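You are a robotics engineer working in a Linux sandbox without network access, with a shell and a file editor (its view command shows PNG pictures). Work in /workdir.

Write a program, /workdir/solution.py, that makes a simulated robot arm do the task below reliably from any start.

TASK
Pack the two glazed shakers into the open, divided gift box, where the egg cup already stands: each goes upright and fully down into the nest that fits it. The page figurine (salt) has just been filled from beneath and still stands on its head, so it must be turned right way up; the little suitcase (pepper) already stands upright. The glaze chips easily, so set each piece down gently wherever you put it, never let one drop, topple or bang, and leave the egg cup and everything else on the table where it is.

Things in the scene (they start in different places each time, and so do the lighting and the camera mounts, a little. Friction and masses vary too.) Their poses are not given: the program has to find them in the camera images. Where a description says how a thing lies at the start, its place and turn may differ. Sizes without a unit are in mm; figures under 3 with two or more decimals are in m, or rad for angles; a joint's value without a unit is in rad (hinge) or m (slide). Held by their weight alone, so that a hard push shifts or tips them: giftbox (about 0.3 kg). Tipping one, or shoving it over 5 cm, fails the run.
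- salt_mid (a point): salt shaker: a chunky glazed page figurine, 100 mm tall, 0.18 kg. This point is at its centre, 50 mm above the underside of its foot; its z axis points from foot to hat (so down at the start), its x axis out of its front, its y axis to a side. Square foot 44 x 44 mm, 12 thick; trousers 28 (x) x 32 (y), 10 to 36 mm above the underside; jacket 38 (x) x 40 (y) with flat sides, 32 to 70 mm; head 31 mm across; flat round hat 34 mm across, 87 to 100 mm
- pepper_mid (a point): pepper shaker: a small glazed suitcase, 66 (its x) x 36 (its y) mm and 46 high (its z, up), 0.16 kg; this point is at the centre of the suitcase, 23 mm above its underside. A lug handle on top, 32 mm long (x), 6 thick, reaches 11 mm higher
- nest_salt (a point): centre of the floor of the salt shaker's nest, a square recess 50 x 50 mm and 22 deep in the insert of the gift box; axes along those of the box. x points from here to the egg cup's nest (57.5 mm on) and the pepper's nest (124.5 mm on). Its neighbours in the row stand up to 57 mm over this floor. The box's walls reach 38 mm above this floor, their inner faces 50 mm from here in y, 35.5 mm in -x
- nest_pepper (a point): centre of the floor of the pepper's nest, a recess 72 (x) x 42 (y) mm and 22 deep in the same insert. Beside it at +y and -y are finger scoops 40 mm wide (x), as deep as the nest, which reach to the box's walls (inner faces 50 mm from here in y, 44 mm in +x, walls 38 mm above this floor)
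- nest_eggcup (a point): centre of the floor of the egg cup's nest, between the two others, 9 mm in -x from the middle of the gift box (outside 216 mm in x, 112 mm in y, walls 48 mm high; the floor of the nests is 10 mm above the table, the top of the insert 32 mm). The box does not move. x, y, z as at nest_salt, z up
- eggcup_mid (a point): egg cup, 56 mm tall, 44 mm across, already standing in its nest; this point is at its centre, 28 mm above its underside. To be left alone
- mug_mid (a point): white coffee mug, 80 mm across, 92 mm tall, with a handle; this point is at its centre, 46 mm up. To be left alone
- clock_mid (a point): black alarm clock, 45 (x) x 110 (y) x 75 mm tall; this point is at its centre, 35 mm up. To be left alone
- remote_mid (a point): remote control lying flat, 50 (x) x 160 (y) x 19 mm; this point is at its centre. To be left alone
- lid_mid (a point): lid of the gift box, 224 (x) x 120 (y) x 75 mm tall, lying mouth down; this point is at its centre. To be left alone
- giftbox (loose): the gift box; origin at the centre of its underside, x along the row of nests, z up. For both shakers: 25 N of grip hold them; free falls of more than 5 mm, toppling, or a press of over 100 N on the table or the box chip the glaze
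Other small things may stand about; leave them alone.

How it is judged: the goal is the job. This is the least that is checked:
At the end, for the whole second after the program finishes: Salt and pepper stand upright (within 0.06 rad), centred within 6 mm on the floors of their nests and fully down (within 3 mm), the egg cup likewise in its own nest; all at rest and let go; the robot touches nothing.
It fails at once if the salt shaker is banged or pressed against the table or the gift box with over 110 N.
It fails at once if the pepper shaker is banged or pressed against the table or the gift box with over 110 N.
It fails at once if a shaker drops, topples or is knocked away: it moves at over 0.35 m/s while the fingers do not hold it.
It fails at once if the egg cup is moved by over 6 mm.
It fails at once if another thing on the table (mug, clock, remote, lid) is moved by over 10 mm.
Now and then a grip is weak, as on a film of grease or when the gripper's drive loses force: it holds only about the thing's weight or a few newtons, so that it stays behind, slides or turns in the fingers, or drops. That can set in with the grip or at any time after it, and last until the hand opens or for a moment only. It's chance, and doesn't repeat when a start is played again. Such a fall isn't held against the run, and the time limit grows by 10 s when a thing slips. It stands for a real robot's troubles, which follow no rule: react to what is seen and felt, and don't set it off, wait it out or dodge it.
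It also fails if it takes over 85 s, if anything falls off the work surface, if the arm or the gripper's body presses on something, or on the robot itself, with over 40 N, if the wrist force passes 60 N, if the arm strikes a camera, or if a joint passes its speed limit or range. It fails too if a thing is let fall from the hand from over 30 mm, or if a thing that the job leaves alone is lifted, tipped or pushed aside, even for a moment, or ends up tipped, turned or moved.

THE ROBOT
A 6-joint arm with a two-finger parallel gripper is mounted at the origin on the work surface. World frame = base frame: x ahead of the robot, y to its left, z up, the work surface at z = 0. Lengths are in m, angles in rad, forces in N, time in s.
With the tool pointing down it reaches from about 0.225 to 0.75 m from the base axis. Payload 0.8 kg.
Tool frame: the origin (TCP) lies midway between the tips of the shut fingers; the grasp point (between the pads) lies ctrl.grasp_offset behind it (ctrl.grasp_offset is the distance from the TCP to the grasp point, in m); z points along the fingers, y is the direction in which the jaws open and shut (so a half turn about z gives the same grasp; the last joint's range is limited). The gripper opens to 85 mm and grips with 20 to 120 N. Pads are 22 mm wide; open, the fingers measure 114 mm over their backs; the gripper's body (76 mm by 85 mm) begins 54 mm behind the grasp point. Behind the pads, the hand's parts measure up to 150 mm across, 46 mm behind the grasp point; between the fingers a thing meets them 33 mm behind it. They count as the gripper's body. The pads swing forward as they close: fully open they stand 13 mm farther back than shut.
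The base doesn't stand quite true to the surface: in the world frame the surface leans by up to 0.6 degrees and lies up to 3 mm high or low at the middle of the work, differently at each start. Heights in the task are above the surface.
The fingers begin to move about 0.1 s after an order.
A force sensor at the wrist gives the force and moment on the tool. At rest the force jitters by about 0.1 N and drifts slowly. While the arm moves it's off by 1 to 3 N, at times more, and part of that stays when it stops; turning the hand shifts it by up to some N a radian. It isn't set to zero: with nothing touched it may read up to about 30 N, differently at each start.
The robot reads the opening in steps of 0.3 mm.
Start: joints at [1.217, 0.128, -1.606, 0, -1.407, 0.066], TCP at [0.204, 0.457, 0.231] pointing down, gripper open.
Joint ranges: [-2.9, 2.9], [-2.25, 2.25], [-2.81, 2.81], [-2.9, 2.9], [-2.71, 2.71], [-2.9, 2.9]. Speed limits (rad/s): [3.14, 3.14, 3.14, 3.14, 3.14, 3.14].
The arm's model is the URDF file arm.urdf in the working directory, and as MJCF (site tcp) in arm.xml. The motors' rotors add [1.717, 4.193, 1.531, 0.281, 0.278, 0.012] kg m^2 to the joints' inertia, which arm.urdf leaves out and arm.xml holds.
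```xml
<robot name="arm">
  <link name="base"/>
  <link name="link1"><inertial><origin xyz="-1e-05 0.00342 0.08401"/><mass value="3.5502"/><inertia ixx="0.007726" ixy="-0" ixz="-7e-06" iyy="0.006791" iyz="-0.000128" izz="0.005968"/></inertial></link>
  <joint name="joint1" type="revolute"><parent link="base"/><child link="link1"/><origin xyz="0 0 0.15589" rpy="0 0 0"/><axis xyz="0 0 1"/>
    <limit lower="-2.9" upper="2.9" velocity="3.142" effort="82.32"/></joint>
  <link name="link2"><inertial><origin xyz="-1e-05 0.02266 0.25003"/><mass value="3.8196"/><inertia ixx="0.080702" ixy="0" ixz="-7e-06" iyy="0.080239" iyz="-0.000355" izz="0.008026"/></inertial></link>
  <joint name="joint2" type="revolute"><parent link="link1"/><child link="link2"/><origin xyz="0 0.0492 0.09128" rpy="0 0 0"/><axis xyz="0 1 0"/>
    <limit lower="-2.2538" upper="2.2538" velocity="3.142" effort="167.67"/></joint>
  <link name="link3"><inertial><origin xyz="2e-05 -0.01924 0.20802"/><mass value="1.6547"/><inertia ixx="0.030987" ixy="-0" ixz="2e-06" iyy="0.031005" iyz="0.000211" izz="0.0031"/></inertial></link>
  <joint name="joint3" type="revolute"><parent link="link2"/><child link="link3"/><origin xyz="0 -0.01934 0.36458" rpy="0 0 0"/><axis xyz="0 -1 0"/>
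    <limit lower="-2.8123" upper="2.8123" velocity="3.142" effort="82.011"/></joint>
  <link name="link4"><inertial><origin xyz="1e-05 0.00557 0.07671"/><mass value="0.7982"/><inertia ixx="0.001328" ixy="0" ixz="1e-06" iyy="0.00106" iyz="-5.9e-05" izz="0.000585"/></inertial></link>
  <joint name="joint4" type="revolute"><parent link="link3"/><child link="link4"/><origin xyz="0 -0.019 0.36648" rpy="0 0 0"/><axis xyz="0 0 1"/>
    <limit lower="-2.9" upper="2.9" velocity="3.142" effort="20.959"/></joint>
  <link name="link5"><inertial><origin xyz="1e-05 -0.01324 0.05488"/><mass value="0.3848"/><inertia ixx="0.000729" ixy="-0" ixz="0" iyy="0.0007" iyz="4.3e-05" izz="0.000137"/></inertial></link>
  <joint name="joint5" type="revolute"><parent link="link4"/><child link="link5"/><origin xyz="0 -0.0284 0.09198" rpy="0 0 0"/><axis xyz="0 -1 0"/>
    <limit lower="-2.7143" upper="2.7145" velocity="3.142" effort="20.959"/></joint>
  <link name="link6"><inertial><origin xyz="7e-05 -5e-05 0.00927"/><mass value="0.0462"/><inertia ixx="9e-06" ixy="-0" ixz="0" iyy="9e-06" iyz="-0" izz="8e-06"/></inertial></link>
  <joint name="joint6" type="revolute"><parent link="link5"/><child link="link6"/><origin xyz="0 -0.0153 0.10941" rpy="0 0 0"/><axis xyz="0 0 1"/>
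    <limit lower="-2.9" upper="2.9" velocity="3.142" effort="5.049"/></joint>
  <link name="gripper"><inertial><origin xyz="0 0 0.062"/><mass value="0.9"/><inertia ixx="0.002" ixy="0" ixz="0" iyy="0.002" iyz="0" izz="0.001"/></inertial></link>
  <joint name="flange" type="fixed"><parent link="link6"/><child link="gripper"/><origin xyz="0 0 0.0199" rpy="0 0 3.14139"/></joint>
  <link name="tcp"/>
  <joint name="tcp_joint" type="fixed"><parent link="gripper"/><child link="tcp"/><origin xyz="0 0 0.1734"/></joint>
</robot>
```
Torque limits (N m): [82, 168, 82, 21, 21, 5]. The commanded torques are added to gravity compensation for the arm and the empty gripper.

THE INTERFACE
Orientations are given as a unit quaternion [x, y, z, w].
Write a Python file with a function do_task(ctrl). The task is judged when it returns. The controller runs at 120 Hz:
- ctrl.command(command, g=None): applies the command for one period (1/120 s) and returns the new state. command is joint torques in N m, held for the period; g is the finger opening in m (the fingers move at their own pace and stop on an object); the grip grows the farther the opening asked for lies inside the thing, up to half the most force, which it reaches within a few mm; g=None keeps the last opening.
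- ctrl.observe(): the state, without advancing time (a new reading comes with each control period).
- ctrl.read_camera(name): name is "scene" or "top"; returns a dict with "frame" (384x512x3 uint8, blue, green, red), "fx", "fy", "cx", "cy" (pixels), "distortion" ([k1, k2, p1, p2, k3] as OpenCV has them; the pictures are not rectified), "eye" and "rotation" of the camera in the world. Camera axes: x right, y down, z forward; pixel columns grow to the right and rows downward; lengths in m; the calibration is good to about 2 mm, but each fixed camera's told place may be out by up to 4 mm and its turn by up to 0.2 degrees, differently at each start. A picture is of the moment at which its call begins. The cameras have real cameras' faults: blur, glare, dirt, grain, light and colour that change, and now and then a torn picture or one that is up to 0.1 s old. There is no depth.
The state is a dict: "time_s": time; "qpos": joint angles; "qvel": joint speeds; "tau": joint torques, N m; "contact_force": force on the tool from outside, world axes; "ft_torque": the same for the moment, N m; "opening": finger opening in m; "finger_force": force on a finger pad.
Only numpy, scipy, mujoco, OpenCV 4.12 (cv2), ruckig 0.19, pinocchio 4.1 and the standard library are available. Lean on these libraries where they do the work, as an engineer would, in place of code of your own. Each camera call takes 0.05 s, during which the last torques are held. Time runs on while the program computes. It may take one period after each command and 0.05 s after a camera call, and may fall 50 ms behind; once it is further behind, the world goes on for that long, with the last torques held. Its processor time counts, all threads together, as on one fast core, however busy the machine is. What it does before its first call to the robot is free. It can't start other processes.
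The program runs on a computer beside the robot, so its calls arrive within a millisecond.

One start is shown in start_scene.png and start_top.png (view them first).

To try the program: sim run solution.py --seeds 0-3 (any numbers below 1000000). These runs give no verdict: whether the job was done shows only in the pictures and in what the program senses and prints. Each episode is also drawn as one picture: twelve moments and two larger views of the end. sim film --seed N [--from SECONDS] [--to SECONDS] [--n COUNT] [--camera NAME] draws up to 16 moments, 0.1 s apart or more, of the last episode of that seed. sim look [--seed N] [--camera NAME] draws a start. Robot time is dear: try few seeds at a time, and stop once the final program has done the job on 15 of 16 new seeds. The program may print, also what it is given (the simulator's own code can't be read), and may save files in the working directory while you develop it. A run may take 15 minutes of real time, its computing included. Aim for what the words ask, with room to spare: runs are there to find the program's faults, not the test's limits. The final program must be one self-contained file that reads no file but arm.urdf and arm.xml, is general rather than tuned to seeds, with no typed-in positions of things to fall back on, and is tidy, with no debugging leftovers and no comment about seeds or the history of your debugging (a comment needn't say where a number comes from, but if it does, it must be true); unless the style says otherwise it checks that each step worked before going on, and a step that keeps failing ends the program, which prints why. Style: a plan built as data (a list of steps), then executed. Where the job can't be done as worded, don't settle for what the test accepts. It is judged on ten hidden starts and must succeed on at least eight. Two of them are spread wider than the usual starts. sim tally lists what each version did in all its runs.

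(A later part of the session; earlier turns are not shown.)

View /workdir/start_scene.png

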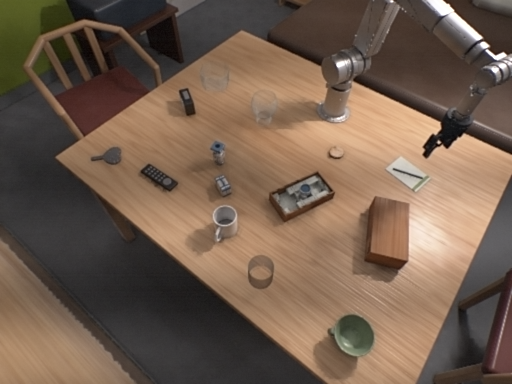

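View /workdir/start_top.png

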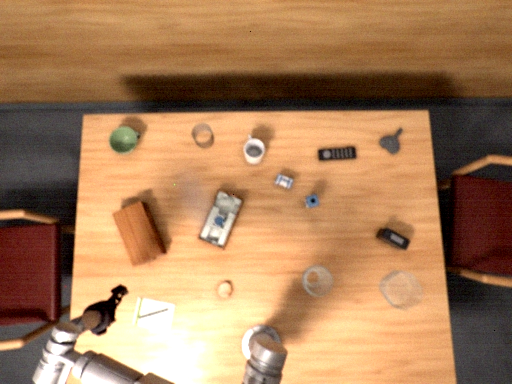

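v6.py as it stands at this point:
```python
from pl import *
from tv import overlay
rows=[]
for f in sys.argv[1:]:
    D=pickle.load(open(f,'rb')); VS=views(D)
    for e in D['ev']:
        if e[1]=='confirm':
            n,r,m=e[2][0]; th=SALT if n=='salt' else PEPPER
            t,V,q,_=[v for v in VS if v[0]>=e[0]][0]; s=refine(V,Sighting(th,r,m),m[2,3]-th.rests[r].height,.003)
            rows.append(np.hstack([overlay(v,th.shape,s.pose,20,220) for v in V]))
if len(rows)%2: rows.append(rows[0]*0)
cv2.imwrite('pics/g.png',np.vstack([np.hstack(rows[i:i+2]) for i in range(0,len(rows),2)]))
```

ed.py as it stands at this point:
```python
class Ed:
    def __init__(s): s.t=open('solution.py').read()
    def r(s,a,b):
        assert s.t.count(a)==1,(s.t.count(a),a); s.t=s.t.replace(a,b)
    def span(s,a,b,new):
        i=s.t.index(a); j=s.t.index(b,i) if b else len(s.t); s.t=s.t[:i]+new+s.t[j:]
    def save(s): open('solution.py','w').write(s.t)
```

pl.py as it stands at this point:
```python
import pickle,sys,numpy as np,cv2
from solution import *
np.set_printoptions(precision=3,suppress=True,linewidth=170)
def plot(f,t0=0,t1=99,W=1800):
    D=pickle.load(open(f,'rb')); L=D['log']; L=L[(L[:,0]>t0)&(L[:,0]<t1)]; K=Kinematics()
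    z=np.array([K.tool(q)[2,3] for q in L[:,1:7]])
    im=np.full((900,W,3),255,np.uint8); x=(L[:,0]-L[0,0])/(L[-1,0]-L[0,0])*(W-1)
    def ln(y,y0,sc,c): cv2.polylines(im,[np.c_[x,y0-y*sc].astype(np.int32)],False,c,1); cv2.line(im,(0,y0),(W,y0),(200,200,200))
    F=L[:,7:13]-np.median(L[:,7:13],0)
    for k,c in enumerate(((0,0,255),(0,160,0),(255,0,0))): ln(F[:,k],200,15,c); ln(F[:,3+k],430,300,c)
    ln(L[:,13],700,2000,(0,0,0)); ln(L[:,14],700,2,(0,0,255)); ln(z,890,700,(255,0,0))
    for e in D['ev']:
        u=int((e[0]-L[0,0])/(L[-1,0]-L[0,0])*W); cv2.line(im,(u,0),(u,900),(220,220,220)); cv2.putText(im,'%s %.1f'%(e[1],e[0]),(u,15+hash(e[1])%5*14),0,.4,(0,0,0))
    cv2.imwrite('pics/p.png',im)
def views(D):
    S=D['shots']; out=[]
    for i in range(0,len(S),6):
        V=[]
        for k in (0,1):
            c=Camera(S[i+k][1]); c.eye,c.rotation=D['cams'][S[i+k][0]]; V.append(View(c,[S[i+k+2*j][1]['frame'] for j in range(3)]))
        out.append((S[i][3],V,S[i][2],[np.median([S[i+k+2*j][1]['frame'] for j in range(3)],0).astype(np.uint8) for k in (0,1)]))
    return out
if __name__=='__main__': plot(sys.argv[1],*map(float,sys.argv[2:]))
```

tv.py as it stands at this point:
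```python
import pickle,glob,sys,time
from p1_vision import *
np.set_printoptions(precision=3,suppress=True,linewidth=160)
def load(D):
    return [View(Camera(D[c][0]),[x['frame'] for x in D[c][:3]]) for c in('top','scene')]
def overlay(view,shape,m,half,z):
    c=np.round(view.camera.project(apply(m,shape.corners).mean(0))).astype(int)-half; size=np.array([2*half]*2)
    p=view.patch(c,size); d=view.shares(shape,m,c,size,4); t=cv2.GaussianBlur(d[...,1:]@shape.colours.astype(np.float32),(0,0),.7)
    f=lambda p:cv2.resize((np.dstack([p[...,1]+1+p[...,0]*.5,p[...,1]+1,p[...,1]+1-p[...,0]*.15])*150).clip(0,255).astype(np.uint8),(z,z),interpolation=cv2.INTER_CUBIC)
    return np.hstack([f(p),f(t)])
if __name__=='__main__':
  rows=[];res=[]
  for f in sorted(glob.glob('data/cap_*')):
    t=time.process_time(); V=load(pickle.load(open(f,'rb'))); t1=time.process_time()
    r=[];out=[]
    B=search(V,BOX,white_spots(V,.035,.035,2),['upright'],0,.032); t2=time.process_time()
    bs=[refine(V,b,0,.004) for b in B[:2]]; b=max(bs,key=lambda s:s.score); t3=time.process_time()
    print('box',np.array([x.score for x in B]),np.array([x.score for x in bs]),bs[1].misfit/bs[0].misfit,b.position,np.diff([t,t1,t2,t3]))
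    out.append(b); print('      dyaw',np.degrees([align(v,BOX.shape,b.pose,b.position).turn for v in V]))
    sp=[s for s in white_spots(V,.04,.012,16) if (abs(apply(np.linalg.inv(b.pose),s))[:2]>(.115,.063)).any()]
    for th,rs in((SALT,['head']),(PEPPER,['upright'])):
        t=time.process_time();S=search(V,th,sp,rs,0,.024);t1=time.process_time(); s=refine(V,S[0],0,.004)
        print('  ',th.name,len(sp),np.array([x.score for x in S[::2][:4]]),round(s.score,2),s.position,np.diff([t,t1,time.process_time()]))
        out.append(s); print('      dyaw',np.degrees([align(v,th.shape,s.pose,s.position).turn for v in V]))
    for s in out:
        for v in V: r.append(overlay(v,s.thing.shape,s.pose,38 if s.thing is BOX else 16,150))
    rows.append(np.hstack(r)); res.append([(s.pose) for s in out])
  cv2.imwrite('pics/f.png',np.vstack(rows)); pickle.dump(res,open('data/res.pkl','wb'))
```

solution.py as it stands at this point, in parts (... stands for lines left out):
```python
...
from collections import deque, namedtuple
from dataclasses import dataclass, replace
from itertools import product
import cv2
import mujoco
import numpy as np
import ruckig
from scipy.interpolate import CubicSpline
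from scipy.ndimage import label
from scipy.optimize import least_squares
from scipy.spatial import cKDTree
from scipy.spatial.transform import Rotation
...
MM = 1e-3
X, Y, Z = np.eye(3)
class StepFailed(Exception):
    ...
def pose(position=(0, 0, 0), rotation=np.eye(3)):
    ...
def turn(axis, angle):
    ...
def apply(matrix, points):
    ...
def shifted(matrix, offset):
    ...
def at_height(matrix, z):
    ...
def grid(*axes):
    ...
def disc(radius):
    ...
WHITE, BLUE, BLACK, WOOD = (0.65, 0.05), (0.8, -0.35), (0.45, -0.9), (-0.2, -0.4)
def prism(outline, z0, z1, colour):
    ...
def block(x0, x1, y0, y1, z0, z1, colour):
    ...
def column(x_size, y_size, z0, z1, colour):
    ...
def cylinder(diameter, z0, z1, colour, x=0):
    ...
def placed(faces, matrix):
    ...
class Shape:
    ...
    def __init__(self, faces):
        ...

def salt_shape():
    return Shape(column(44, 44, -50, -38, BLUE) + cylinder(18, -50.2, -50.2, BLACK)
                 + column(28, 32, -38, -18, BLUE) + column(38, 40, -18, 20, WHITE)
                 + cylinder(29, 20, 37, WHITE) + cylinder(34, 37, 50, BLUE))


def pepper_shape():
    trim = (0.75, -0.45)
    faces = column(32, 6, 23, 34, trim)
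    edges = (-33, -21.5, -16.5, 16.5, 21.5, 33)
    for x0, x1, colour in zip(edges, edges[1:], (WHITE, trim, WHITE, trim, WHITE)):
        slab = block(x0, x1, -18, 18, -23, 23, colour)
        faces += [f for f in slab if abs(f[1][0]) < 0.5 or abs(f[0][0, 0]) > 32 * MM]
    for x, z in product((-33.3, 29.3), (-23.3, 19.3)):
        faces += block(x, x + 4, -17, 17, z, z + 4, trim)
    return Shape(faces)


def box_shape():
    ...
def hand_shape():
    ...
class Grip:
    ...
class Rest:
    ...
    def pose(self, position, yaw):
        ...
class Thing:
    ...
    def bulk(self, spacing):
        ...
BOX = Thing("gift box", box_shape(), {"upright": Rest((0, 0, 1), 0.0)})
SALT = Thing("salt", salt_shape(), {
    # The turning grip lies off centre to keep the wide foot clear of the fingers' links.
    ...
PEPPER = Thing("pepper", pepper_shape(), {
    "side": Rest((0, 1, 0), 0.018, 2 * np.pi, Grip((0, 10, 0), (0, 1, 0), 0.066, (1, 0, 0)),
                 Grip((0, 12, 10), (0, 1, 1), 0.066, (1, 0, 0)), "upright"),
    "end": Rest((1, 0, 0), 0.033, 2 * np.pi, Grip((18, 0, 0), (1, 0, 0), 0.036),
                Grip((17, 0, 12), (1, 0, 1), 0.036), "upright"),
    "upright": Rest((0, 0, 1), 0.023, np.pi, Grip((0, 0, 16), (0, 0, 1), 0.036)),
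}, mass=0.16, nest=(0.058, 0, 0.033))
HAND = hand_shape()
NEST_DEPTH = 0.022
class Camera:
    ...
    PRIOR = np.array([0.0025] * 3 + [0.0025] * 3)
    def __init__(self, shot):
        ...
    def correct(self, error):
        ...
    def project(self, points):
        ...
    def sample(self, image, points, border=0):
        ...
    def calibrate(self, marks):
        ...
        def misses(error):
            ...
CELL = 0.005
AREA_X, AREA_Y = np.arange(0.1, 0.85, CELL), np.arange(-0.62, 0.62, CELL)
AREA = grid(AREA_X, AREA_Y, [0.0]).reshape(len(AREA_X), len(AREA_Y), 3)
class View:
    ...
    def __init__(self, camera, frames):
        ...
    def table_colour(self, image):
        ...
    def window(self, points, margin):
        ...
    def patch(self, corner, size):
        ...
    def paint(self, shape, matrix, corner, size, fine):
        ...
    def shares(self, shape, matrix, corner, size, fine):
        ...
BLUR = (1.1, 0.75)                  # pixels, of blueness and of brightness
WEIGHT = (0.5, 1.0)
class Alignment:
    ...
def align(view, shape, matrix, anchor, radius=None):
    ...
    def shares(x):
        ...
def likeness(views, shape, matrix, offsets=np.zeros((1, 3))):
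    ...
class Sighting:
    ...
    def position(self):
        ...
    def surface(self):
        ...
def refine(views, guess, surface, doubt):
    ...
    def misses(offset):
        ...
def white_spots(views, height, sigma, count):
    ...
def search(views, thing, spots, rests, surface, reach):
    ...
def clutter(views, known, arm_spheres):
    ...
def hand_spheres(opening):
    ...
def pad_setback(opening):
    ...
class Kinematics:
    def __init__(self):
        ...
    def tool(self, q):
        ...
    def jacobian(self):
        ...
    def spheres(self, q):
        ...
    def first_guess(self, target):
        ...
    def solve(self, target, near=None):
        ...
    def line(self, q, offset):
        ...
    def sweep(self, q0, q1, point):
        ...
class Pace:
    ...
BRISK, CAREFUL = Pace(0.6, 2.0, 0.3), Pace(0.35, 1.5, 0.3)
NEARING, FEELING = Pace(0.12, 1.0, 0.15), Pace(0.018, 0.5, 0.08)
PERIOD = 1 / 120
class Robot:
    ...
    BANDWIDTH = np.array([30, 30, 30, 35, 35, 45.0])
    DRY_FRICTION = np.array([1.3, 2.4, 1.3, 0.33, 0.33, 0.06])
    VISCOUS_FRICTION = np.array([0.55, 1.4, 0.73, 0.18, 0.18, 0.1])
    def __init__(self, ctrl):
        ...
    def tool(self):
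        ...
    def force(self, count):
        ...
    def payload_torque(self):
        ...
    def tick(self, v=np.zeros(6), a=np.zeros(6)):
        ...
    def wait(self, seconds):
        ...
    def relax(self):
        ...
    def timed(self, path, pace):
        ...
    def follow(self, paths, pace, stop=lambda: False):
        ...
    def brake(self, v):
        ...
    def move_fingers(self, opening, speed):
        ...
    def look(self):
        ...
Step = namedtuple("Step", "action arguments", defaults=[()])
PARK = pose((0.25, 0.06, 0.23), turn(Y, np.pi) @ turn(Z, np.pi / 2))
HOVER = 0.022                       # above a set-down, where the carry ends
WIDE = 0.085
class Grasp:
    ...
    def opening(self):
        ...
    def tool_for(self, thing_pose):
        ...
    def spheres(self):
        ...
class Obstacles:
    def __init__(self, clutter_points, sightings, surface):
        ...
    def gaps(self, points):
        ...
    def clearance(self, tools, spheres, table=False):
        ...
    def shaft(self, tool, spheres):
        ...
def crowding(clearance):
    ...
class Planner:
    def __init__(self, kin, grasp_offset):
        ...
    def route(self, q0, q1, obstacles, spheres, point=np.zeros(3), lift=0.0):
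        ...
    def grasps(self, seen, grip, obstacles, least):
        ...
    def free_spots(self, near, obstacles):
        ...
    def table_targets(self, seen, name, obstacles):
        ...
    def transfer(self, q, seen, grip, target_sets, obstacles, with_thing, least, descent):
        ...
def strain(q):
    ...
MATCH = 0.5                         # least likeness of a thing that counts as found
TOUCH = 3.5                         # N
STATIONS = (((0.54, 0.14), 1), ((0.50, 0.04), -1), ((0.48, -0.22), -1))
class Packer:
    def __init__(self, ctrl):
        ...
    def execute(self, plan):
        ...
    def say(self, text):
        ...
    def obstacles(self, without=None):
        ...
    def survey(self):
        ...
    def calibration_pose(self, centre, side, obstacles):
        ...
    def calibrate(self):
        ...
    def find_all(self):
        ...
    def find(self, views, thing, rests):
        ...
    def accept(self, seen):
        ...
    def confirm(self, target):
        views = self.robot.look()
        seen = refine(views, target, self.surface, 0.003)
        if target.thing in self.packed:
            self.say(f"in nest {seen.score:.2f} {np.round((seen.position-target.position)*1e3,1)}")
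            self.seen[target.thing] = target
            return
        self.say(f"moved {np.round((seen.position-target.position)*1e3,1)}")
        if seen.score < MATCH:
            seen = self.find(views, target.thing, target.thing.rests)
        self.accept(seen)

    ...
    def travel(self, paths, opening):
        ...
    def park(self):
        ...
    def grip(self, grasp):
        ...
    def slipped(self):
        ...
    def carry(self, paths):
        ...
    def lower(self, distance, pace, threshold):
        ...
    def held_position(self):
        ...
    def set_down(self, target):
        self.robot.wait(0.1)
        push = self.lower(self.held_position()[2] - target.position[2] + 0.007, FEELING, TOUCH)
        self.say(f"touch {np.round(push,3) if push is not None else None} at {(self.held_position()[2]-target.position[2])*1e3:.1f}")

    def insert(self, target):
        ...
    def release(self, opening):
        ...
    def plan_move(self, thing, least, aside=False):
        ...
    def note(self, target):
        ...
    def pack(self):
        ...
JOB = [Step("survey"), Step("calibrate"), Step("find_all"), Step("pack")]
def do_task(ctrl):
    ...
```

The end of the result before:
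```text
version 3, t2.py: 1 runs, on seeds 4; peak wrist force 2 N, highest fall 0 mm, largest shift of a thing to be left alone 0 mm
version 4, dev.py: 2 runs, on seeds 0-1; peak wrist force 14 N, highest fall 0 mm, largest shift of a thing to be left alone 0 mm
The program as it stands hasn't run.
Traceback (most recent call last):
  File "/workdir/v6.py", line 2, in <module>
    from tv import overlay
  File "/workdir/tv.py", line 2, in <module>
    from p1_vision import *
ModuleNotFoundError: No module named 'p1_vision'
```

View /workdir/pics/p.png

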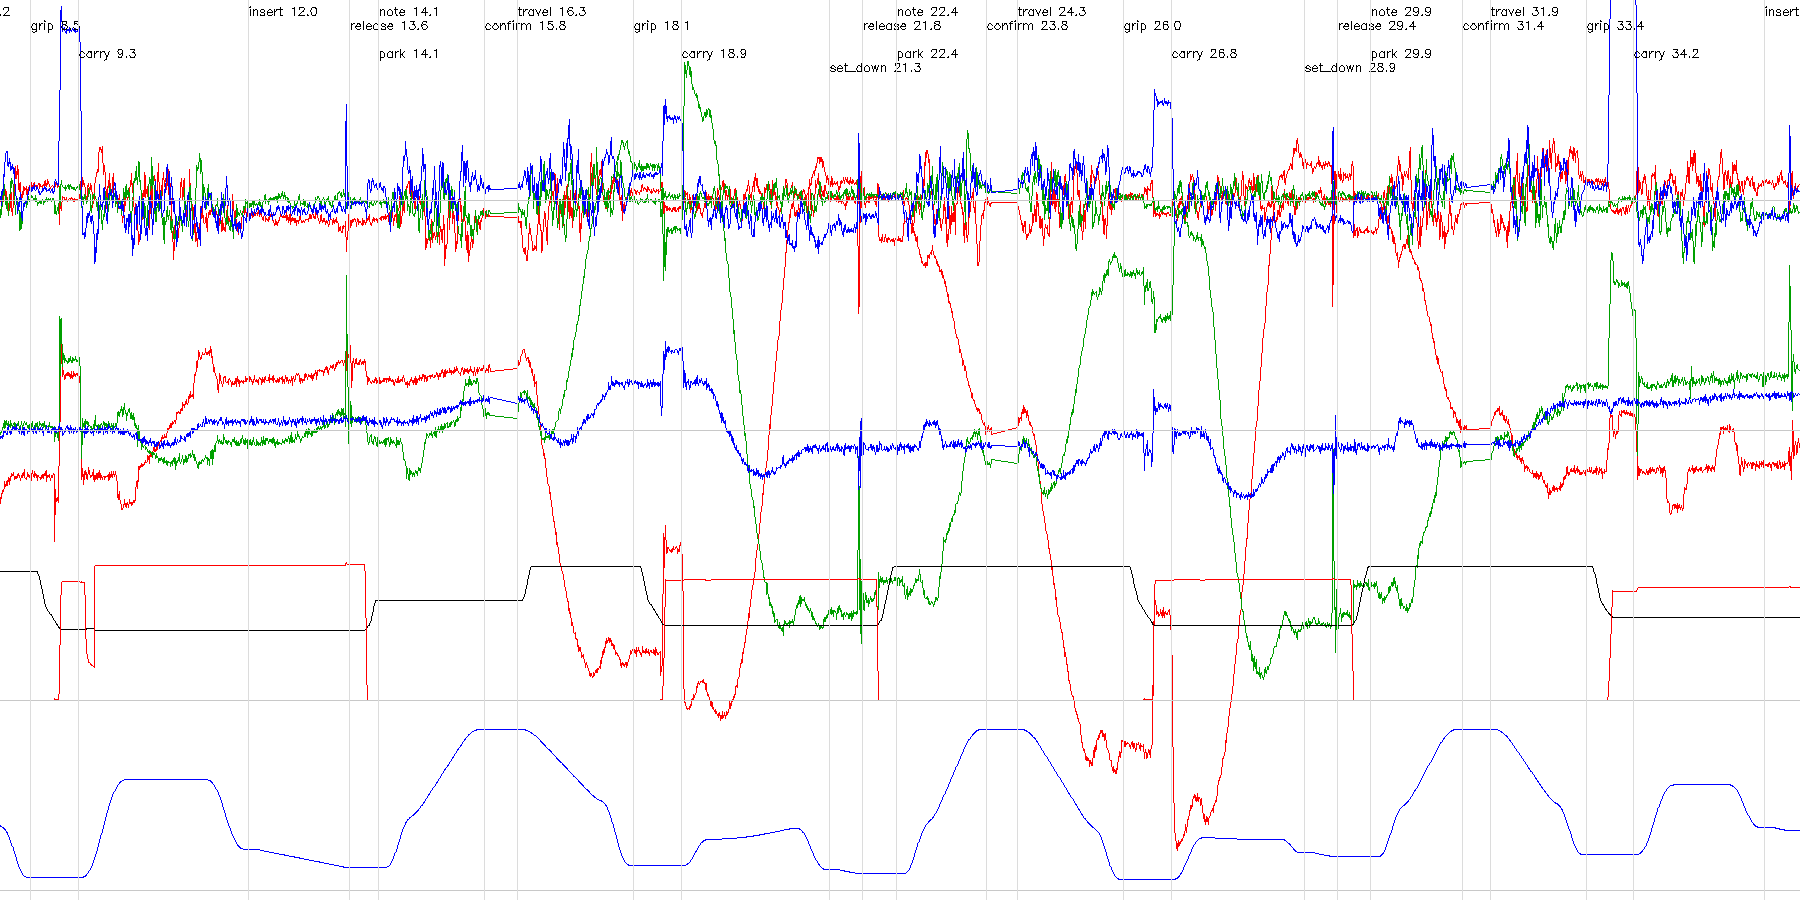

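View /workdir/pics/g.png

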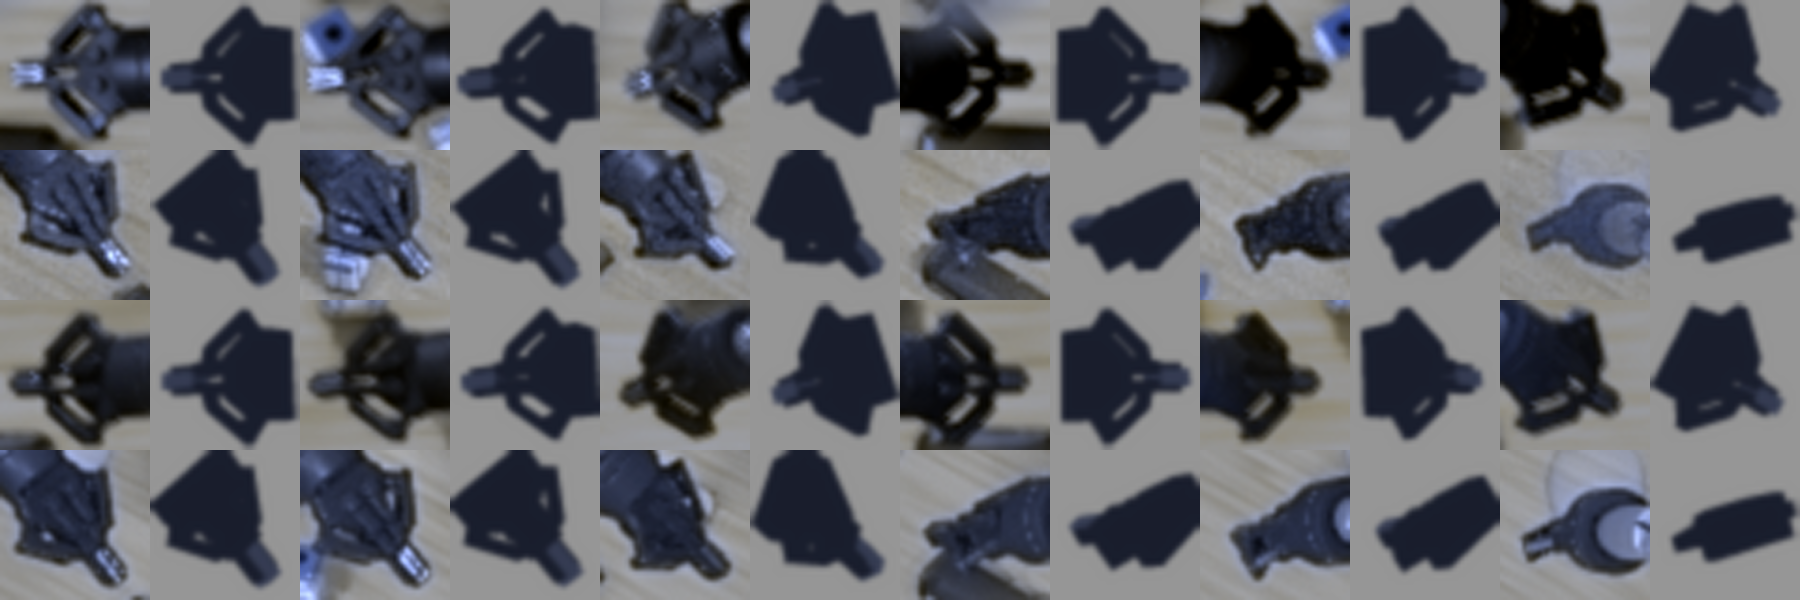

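```bash
cd /workdir; sed -i 's/from p1_vision/from solution/' tv.py; python v6.py data/run_2207*
```

View /workdir/pics/g.png

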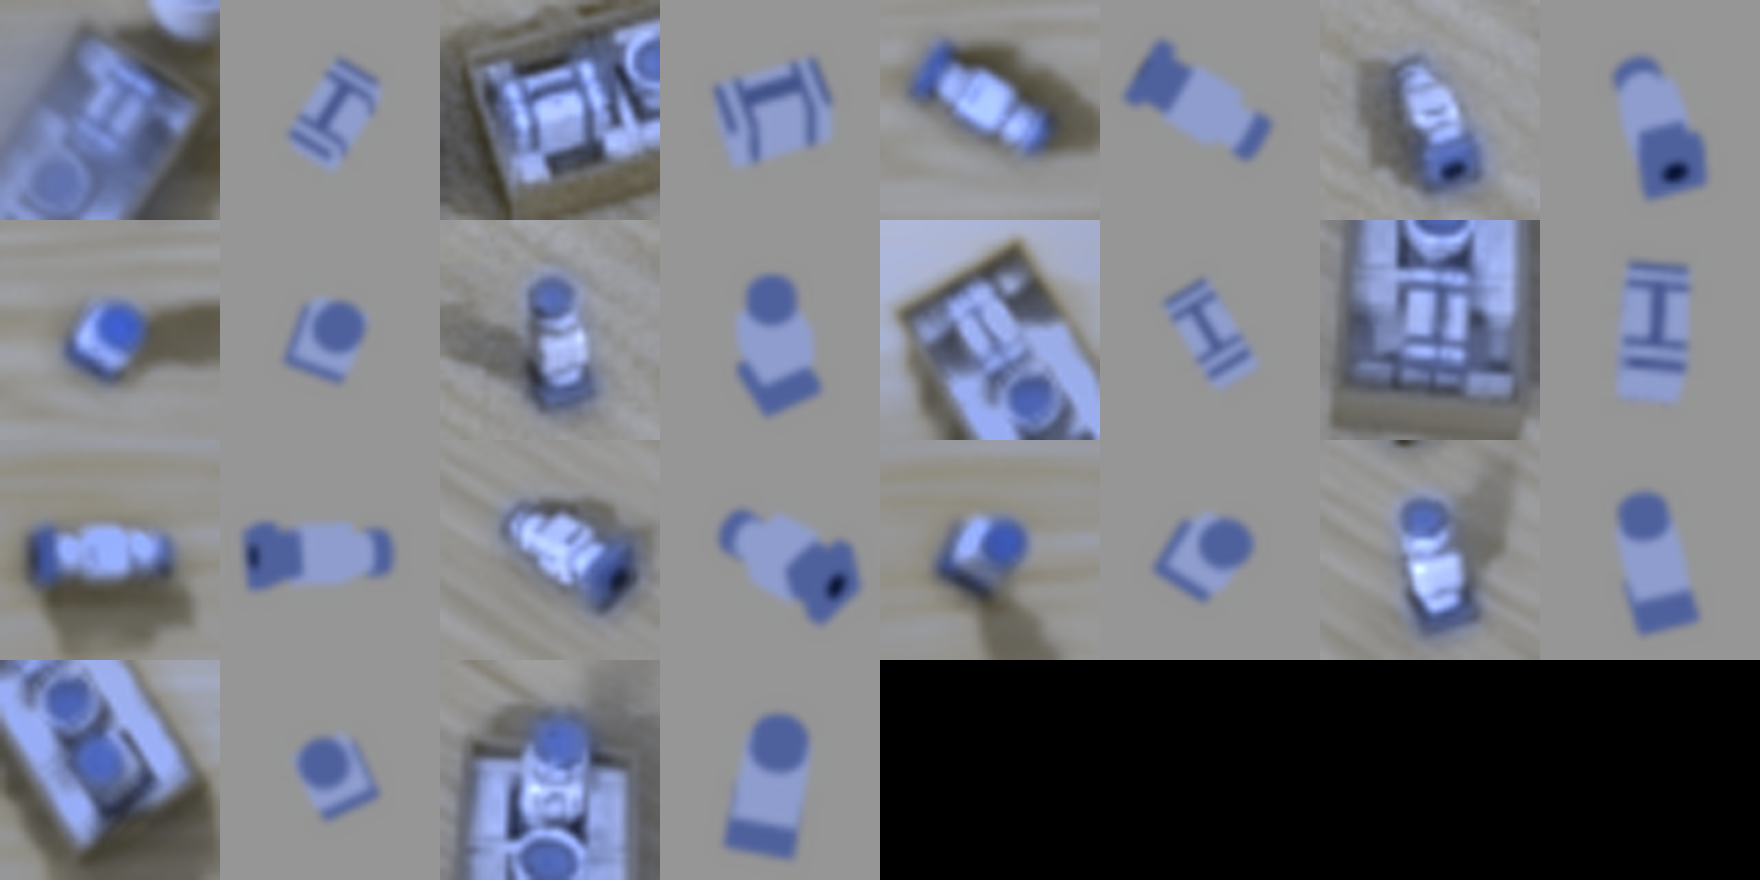

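```bash
cd /workdir; cat > show_tail.py <<'E'

CLOSE=[]
_carry=Packer.carry
def carry(self,paths):
    if self.seen[self.held.thing].rest=='upright':
        r=self.robot; K=self.kin; q0=r.q
        up=K.line(q0,.2*Z); r.follow([up],CAREFUL)
        for roll in (0,.8,-.8):
            a=np.array([0,1,0.]); y=turn(a,roll)@X
            q=K.solve(pose((.42,0.,.9),np.array([np.cross(y,a),y,a]).T))
            if q is None: q=K.solve(pose((.42,0.,.9),np.array([np.cross(-y,a),-y,a]).T))
            if q is None: continue
            r.follow([np.linspace(r.q,q,5)],Pace(.5,1.5,.4)); r.relax()
            CLOSE.append((self.held.thing.name,[r.ctrl.read_camera('top') for _ in range(3)],K.tool(r.q)@self.held.in_tool))
        r.follow([np.linspace(r.q,up[-1],5),up[::-1]],Pace(.5,1.5,.4))
        pickle.dump(CLOSE,open('data/close.pkl','wb'))
    _carry(self,paths)
Packer.carry=carry
E
python - <<'E'
from ed import Ed
e=Ed()
e.span("    return Shape(column(44","def pepper_shape",'''    return Shape(column(44, 44, -50, -38, BLUE) + cylinder(18, -50.2, -50.2, BLACK)
                 + column(28, 32, -38, -18, WHITE) + column(38, 40, -18, 20, WHITE)
                 + cylinder(29, 20, 43, WHITE) + cylinder(34, 43, 50, BLUE))


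''')
e.save()
E
cat solution.py dev_tail.py show_tail.py > dev.py; sim run dev.py --seeds 2 | tee -a all.txt
cat > v7.py <<'E'
from pl import *
r=[]
for n,sh,m in pickle.load(open('data/close.pkl','rb')):
    cam=Camera(sh[0]); im=np.median([x['frame'] for x in sh],0).astype(np.float32)
    d=cam.eye-m[:3,3]; d/=np.linalg.norm(d); u=np.cross(m[:3,2],d); u/=np.linalg.norm(u); print(n,m[:3,:3].T@d)
    A,B=np.meshgrid(np.arange(-50,50,.2),np.arange(60,-60,-.2)); P=m[:3,3]+(A[...,None]*u+B[...,None]*m[:3,2])*MM
    o=cam.sample(im,P).astype(np.uint8); o[::50,::5]=(0,0,255); o[::5,::50]=(0,0,255); r.append(o)
while len(r)<6: r.append(r[0]*0)
cv2.imwrite('pics/g.png',np.vstack([np.hstack(r[:3]),np.hstack(r[3:])]))
E
python v7.py
```

View /workdir/pics/g.png

```text
seed 2: ran (43.45 s, 1.79 s of it while the program computed)
  peaks (forces smoothed over 0.04 s; joint_speed as a share of its limit): {'wrist_N': 12.42, 'joint_speed': 0.62}
  printed:
      5.6 s  calibrated a camera, worst miss 1.3 sigma
      5.7 s  calibrated a camera, worst miss 1.0 sigma
      6.1 s  gift box: upright at [ 0.482   0.1663 -0.0045], likeness 0.78
      6.4 s  salt: head at [ 0.6005 -0.0536  0.0476], likeness 0.78
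      6.8 s  pepper: upright at [ 0.5351 -0.3002  0.0206], likeness 0.74
      6.8 s  plan pepper -> upright [0.533 0.139 0.029] clear 0.050 q [-0.46  0.62 -1.46  0.   -1.06 -2.55] [ 0.31  0.42 -1.66  0.   -1.06 -2.33]
      8.9 s  grip 35.1 59.0
     15.1 s  touch [ 0.008  0.001  0.86  -0.002 -0.065  0.006] at 5.5
     17.2 s  in nest 0.40 [2.1 0.6 2.5]
     17.4 s  plan salt -> side [ 0.565 -0.065  0.016] clear 0.050 q [-0.34  0.96 -1.04  0.62 -1.65 -2.29] [ 0.25  0.65 -1.67 -0.79 -1.18 -0.88]
     19.7 s  grip 39.0 59.9
     22.4 s  touch [-2.900e-02  3.270e-01  2.737e+00 -1.530e-01  5.000e-03  2.000e-03] at 4.2
     24.7 s  moved [-1.6 -1.1 -6.6]
     24.7 s  salt: side at [ 0.5634 -0.0661  0.0092], likeness 0.64
     24.9 s  plan salt -> upright [ 0.565 -0.065  0.046] clear 0.050 q [-0.43  0.82 -1.35  0.74 -1.44 -2.28] [ 0.29  0.63 -1.65 -0.8  -1.25 -0.87]
     27.2 s  grip 39.3 60.5
     29.9 s  touch [-0.375 -0.333 -0.117 -0.039  0.003 -0.003] at 6.9
     32.3 s  moved [0.  7.9 3.6]
     32.3 s  salt: upright at [ 0.565  -0.0571  0.0491], likeness 0.70
     32.3 s  plan salt -> upright [0.423 0.198 0.056] clear 0.050 q [-0.04  0.47 -1.6   0.   -1.07 -1.57] [ 0.51  0.17 -1.89  0.   -1.08 -2.14]
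     34.4 s  grip 38.3 69.2
     40.0 s  touch [-0.132  0.045  0.921  0.023 -0.002  0.004] at 5.6
     42.1 s  in nest 0.27 [-0.4  0.9  1. ]
    data/run_220825287.pkl
seed 2 drawn, picture: /workdir/pics/film_17_2.png
1 run
Traceback (most recent call last):
  File "/workdir/v7.py", line 8, in <module>
    while len(r)<6: r.append(r[0]*0)
                             ~^^^
IndexError: list index out of range
```

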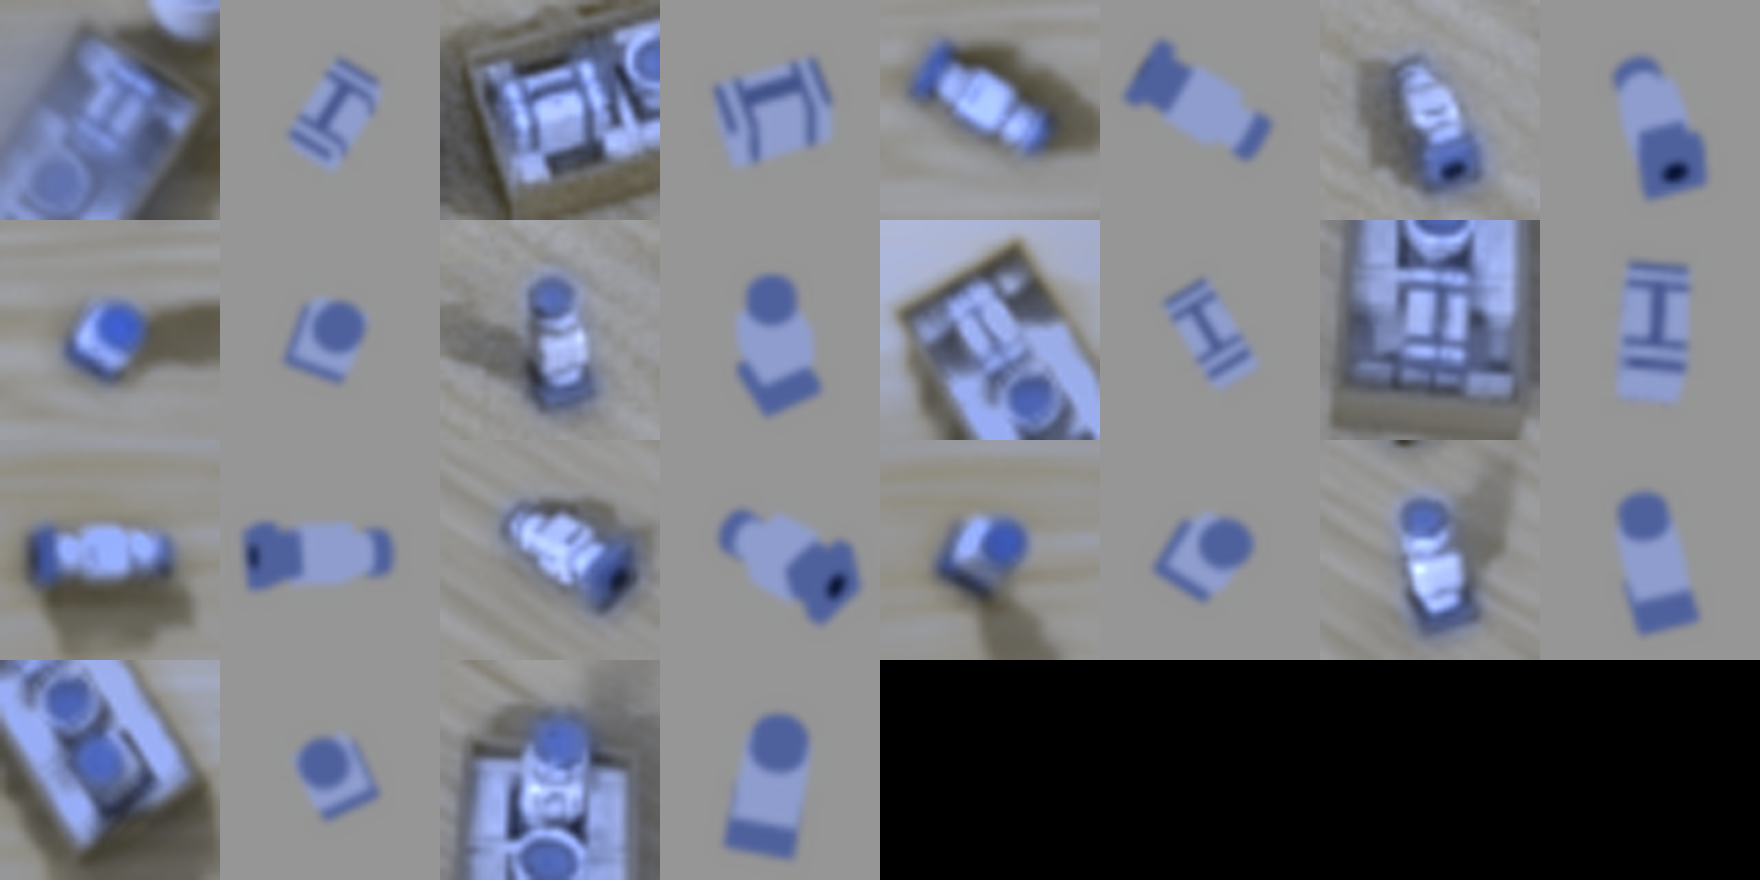

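```bash
cd /workdir; python - <<'E'
from solution import *
K=Kinematics()
for p,a in (((.42,0,.9),(0,1,0)),((.42,0,.8),(0,1,0)),((.45,0,.85),(.6,.8,0)),((.4,0,.85),(.5,.866,0)),((.38,0.05,.85),(.3,.954,0))):
  for roll in (0,.8,-.8):
    a=np.array(a,float); a/=np.linalg.norm(a); y=turn(a,roll)@np.cross(a,Z)
    print(p,roll,[K.solve(pose(p,np.array([np.cross(s*y,a),s*y,a]).T)) for s in (1,-1)])
E
```

```text
(0.42, 0, 0.9) 0 [None, None]
(0.42, 0, 0.9) 0.8 [None, None]
(0.42, 0, 0.9) -0.8 [None, None]
(0.42, 0, 0.8) 0 [array([-0.67806334,  0.28972294, -0.73547029,  1.96670773, -2.13674061,
       -0.90847376]), array([-0.67806334,  0.28972294, -0.73547029,  1.96670773, -2.13674061,
        2.23311889])]
(0.42, 0, 0.8) 0.8 [array([-0.67806334,  0.28972294, -0.73547029,  1.96670773, -2.13674061,
       -0.10847376]), None]
(0.42, 0, 0.8) -0.8 [array([-0.67806334,  0.28972294, -0.73547029,  1.96670773, -2.13674061,
       -1.70847376]), array([-0.67806334,  0.28972294, -0.73547029,  1.96670773, -2.13674061,
        1.43311889])]
(0.45, 0, 0.85) 0 [array([-0.77363165, -0.08803818, -1.01678046,  1.64900705, -1.67491639,
       -0.92446712]), array([-0.77363165, -0.08803818, -1.01678046,  1.64900705, -1.67491639,
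        2.21712554])]
(0.45, 0, 0.85) 0.8 [array([-0.77363165, -0.08803818, -1.01678046,  1.64900705, -1.67491639,
       -0.12446712]), None]
(0.45, 0, 0.85) -0.8 [array([-0.77363165, -0.08803818, -1.01678046,  1.64900705, -1.67491639,
       -1.72446712]), array([-0.77363165, -0.08803818, -1.01678046,  1.64900705, -1.67491639,
        1.41712554])]
(0.4, 0, 0.85) 0 [array([-0.86725138, -0.08895692, -1.01932147,  1.78144977, -1.84436117,
       -0.90106889]), array([-0.86725138, -0.08895692, -1.01932147,  1.78144977, -1.84436117,
        2.24052376])]
(0.4, 0, 0.85) 0.8 [array([-0.86725138, -0.08895692, -1.01932147,  1.78144977, -1.84436117,
       -0.10106889]), None]
(0.4, 0, 0.85) -0.8 [array([-0.86725138, -0.08895692, -1.01932147,  1.78144977, -1.84436117,
       -1.70106889]), array([-0.86725138, -0.08895692, -1.01932147,  1.78144977, -1.84436117,
        1.44052376])]
(0.38, 0.05, 0.85) 0 [array([-0.75110547, -0.05298844, -0.98715211,  1.84803387, -1.92536496,
       -0.88398612]), array([-0.75110547, -0.05298844, -0.98715211,  1.84803387, -1.92536496,
        2.25760653])]
(0.38, 0.05, 0.85) 0.8 [array([-0.75110547, -0.05298844, -0.98715211,  1.84803387, -1.92536496,
       -0.08398612]), None]
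(0.38, 0.05, 0.85) -0.8 [array([-0.75110547, -0.05298844, -0.98715211,  1.84803387, -1.92536496,
       -1.68398612]), array([-0.75110547, -0.05298844, -0.98715211,  1.84803387, -1.92536496,
        1.45760653])]
```

```bash
cd /workdir; sed -i 's/a=np.array(\[0,1,0.\]); y=turn(a,roll)@X/a=np.array([.6,.8,0.]); y=turn(a,roll)@np.cross(a,Z)/; s/(.42,0.,.9)/(.38,0.,.93)/g' show_tail.py
python - <<'E'
from solution import *
K=Kinematics(); a=np.array([.6,.8,0.]); y=np.cross(a,Z); print(K.solve(pose((.38,0,.93),np.array([np.cross(y,a),y,a]).T)))
from ed import Ed
e=Ed()
e.r("seen = refine(views, target, self.surface, 0.003)","seen = refine(views, target, self.surface, 0.0005)")
e.r('''        self.say(f"touch {''','''        if push is not None and target.thing is SALT and target.rest == "side":
            self.surface = self.held_position()[2] - target.thing.rests[target.rest].height
        self.say(f"touch {''')
e.save()
E
cat solution.py dev_tail.py show_tail.py > dev.py; sim run dev.py --seeds 4 | tee -a all.txt; python v7.py
```

View /workdir/pics/g.png

```text
[-0.95191114 -0.05453844 -0.76813657  1.80714165 -1.77081463 -0.68956978]
seed 4: ran (22.54 s, 1.42 s of it while the program computed)
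  peaks (forces smoothed over 0.04 s; joint_speed as a share of its limit): {'wrist_N': 10.26, 'joint_speed': 0.64}
  printed:
      5.2 s  calibrated a camera, worst miss 0.9 sigma
      5.2 s  calibrated a camera, worst miss 1.2 sigma
      5.6 s  gift box: upright at [ 0.5006  0.168  -0.0013], likeness 0.75
      5.8 s  salt: head at [ 0.4252 -0.2627  0.0525], likeness 0.76
      6.3 s  pepper: upright at [ 0.5371 -0.2038  0.0248], likeness 0.67
      6.4 s  plan pepper -> upright [0.551 0.14  0.032] clear 0.025 q [-0.31  0.52 -1.6   0.   -1.02 -2.26] [ 0.31  0.46 -1.59  0.   -1.09 -2.33]
      8.5 s  grip 35.1 59.1
     21.1 s  touch [ 0.233  1.156  0.998  0.188 -0.114 -0.029] at 24.3
     21.1 s  giving up: rim
    data/run_220884011.pkl
seed 4 drawn, picture: /workdir/pics/film_18_4.png
1 run
pepper [ 0.999  0.017 -0.046]
pepper [ 0.684  0.728 -0.046]
pepper [ 0.708 -0.705 -0.046]
```

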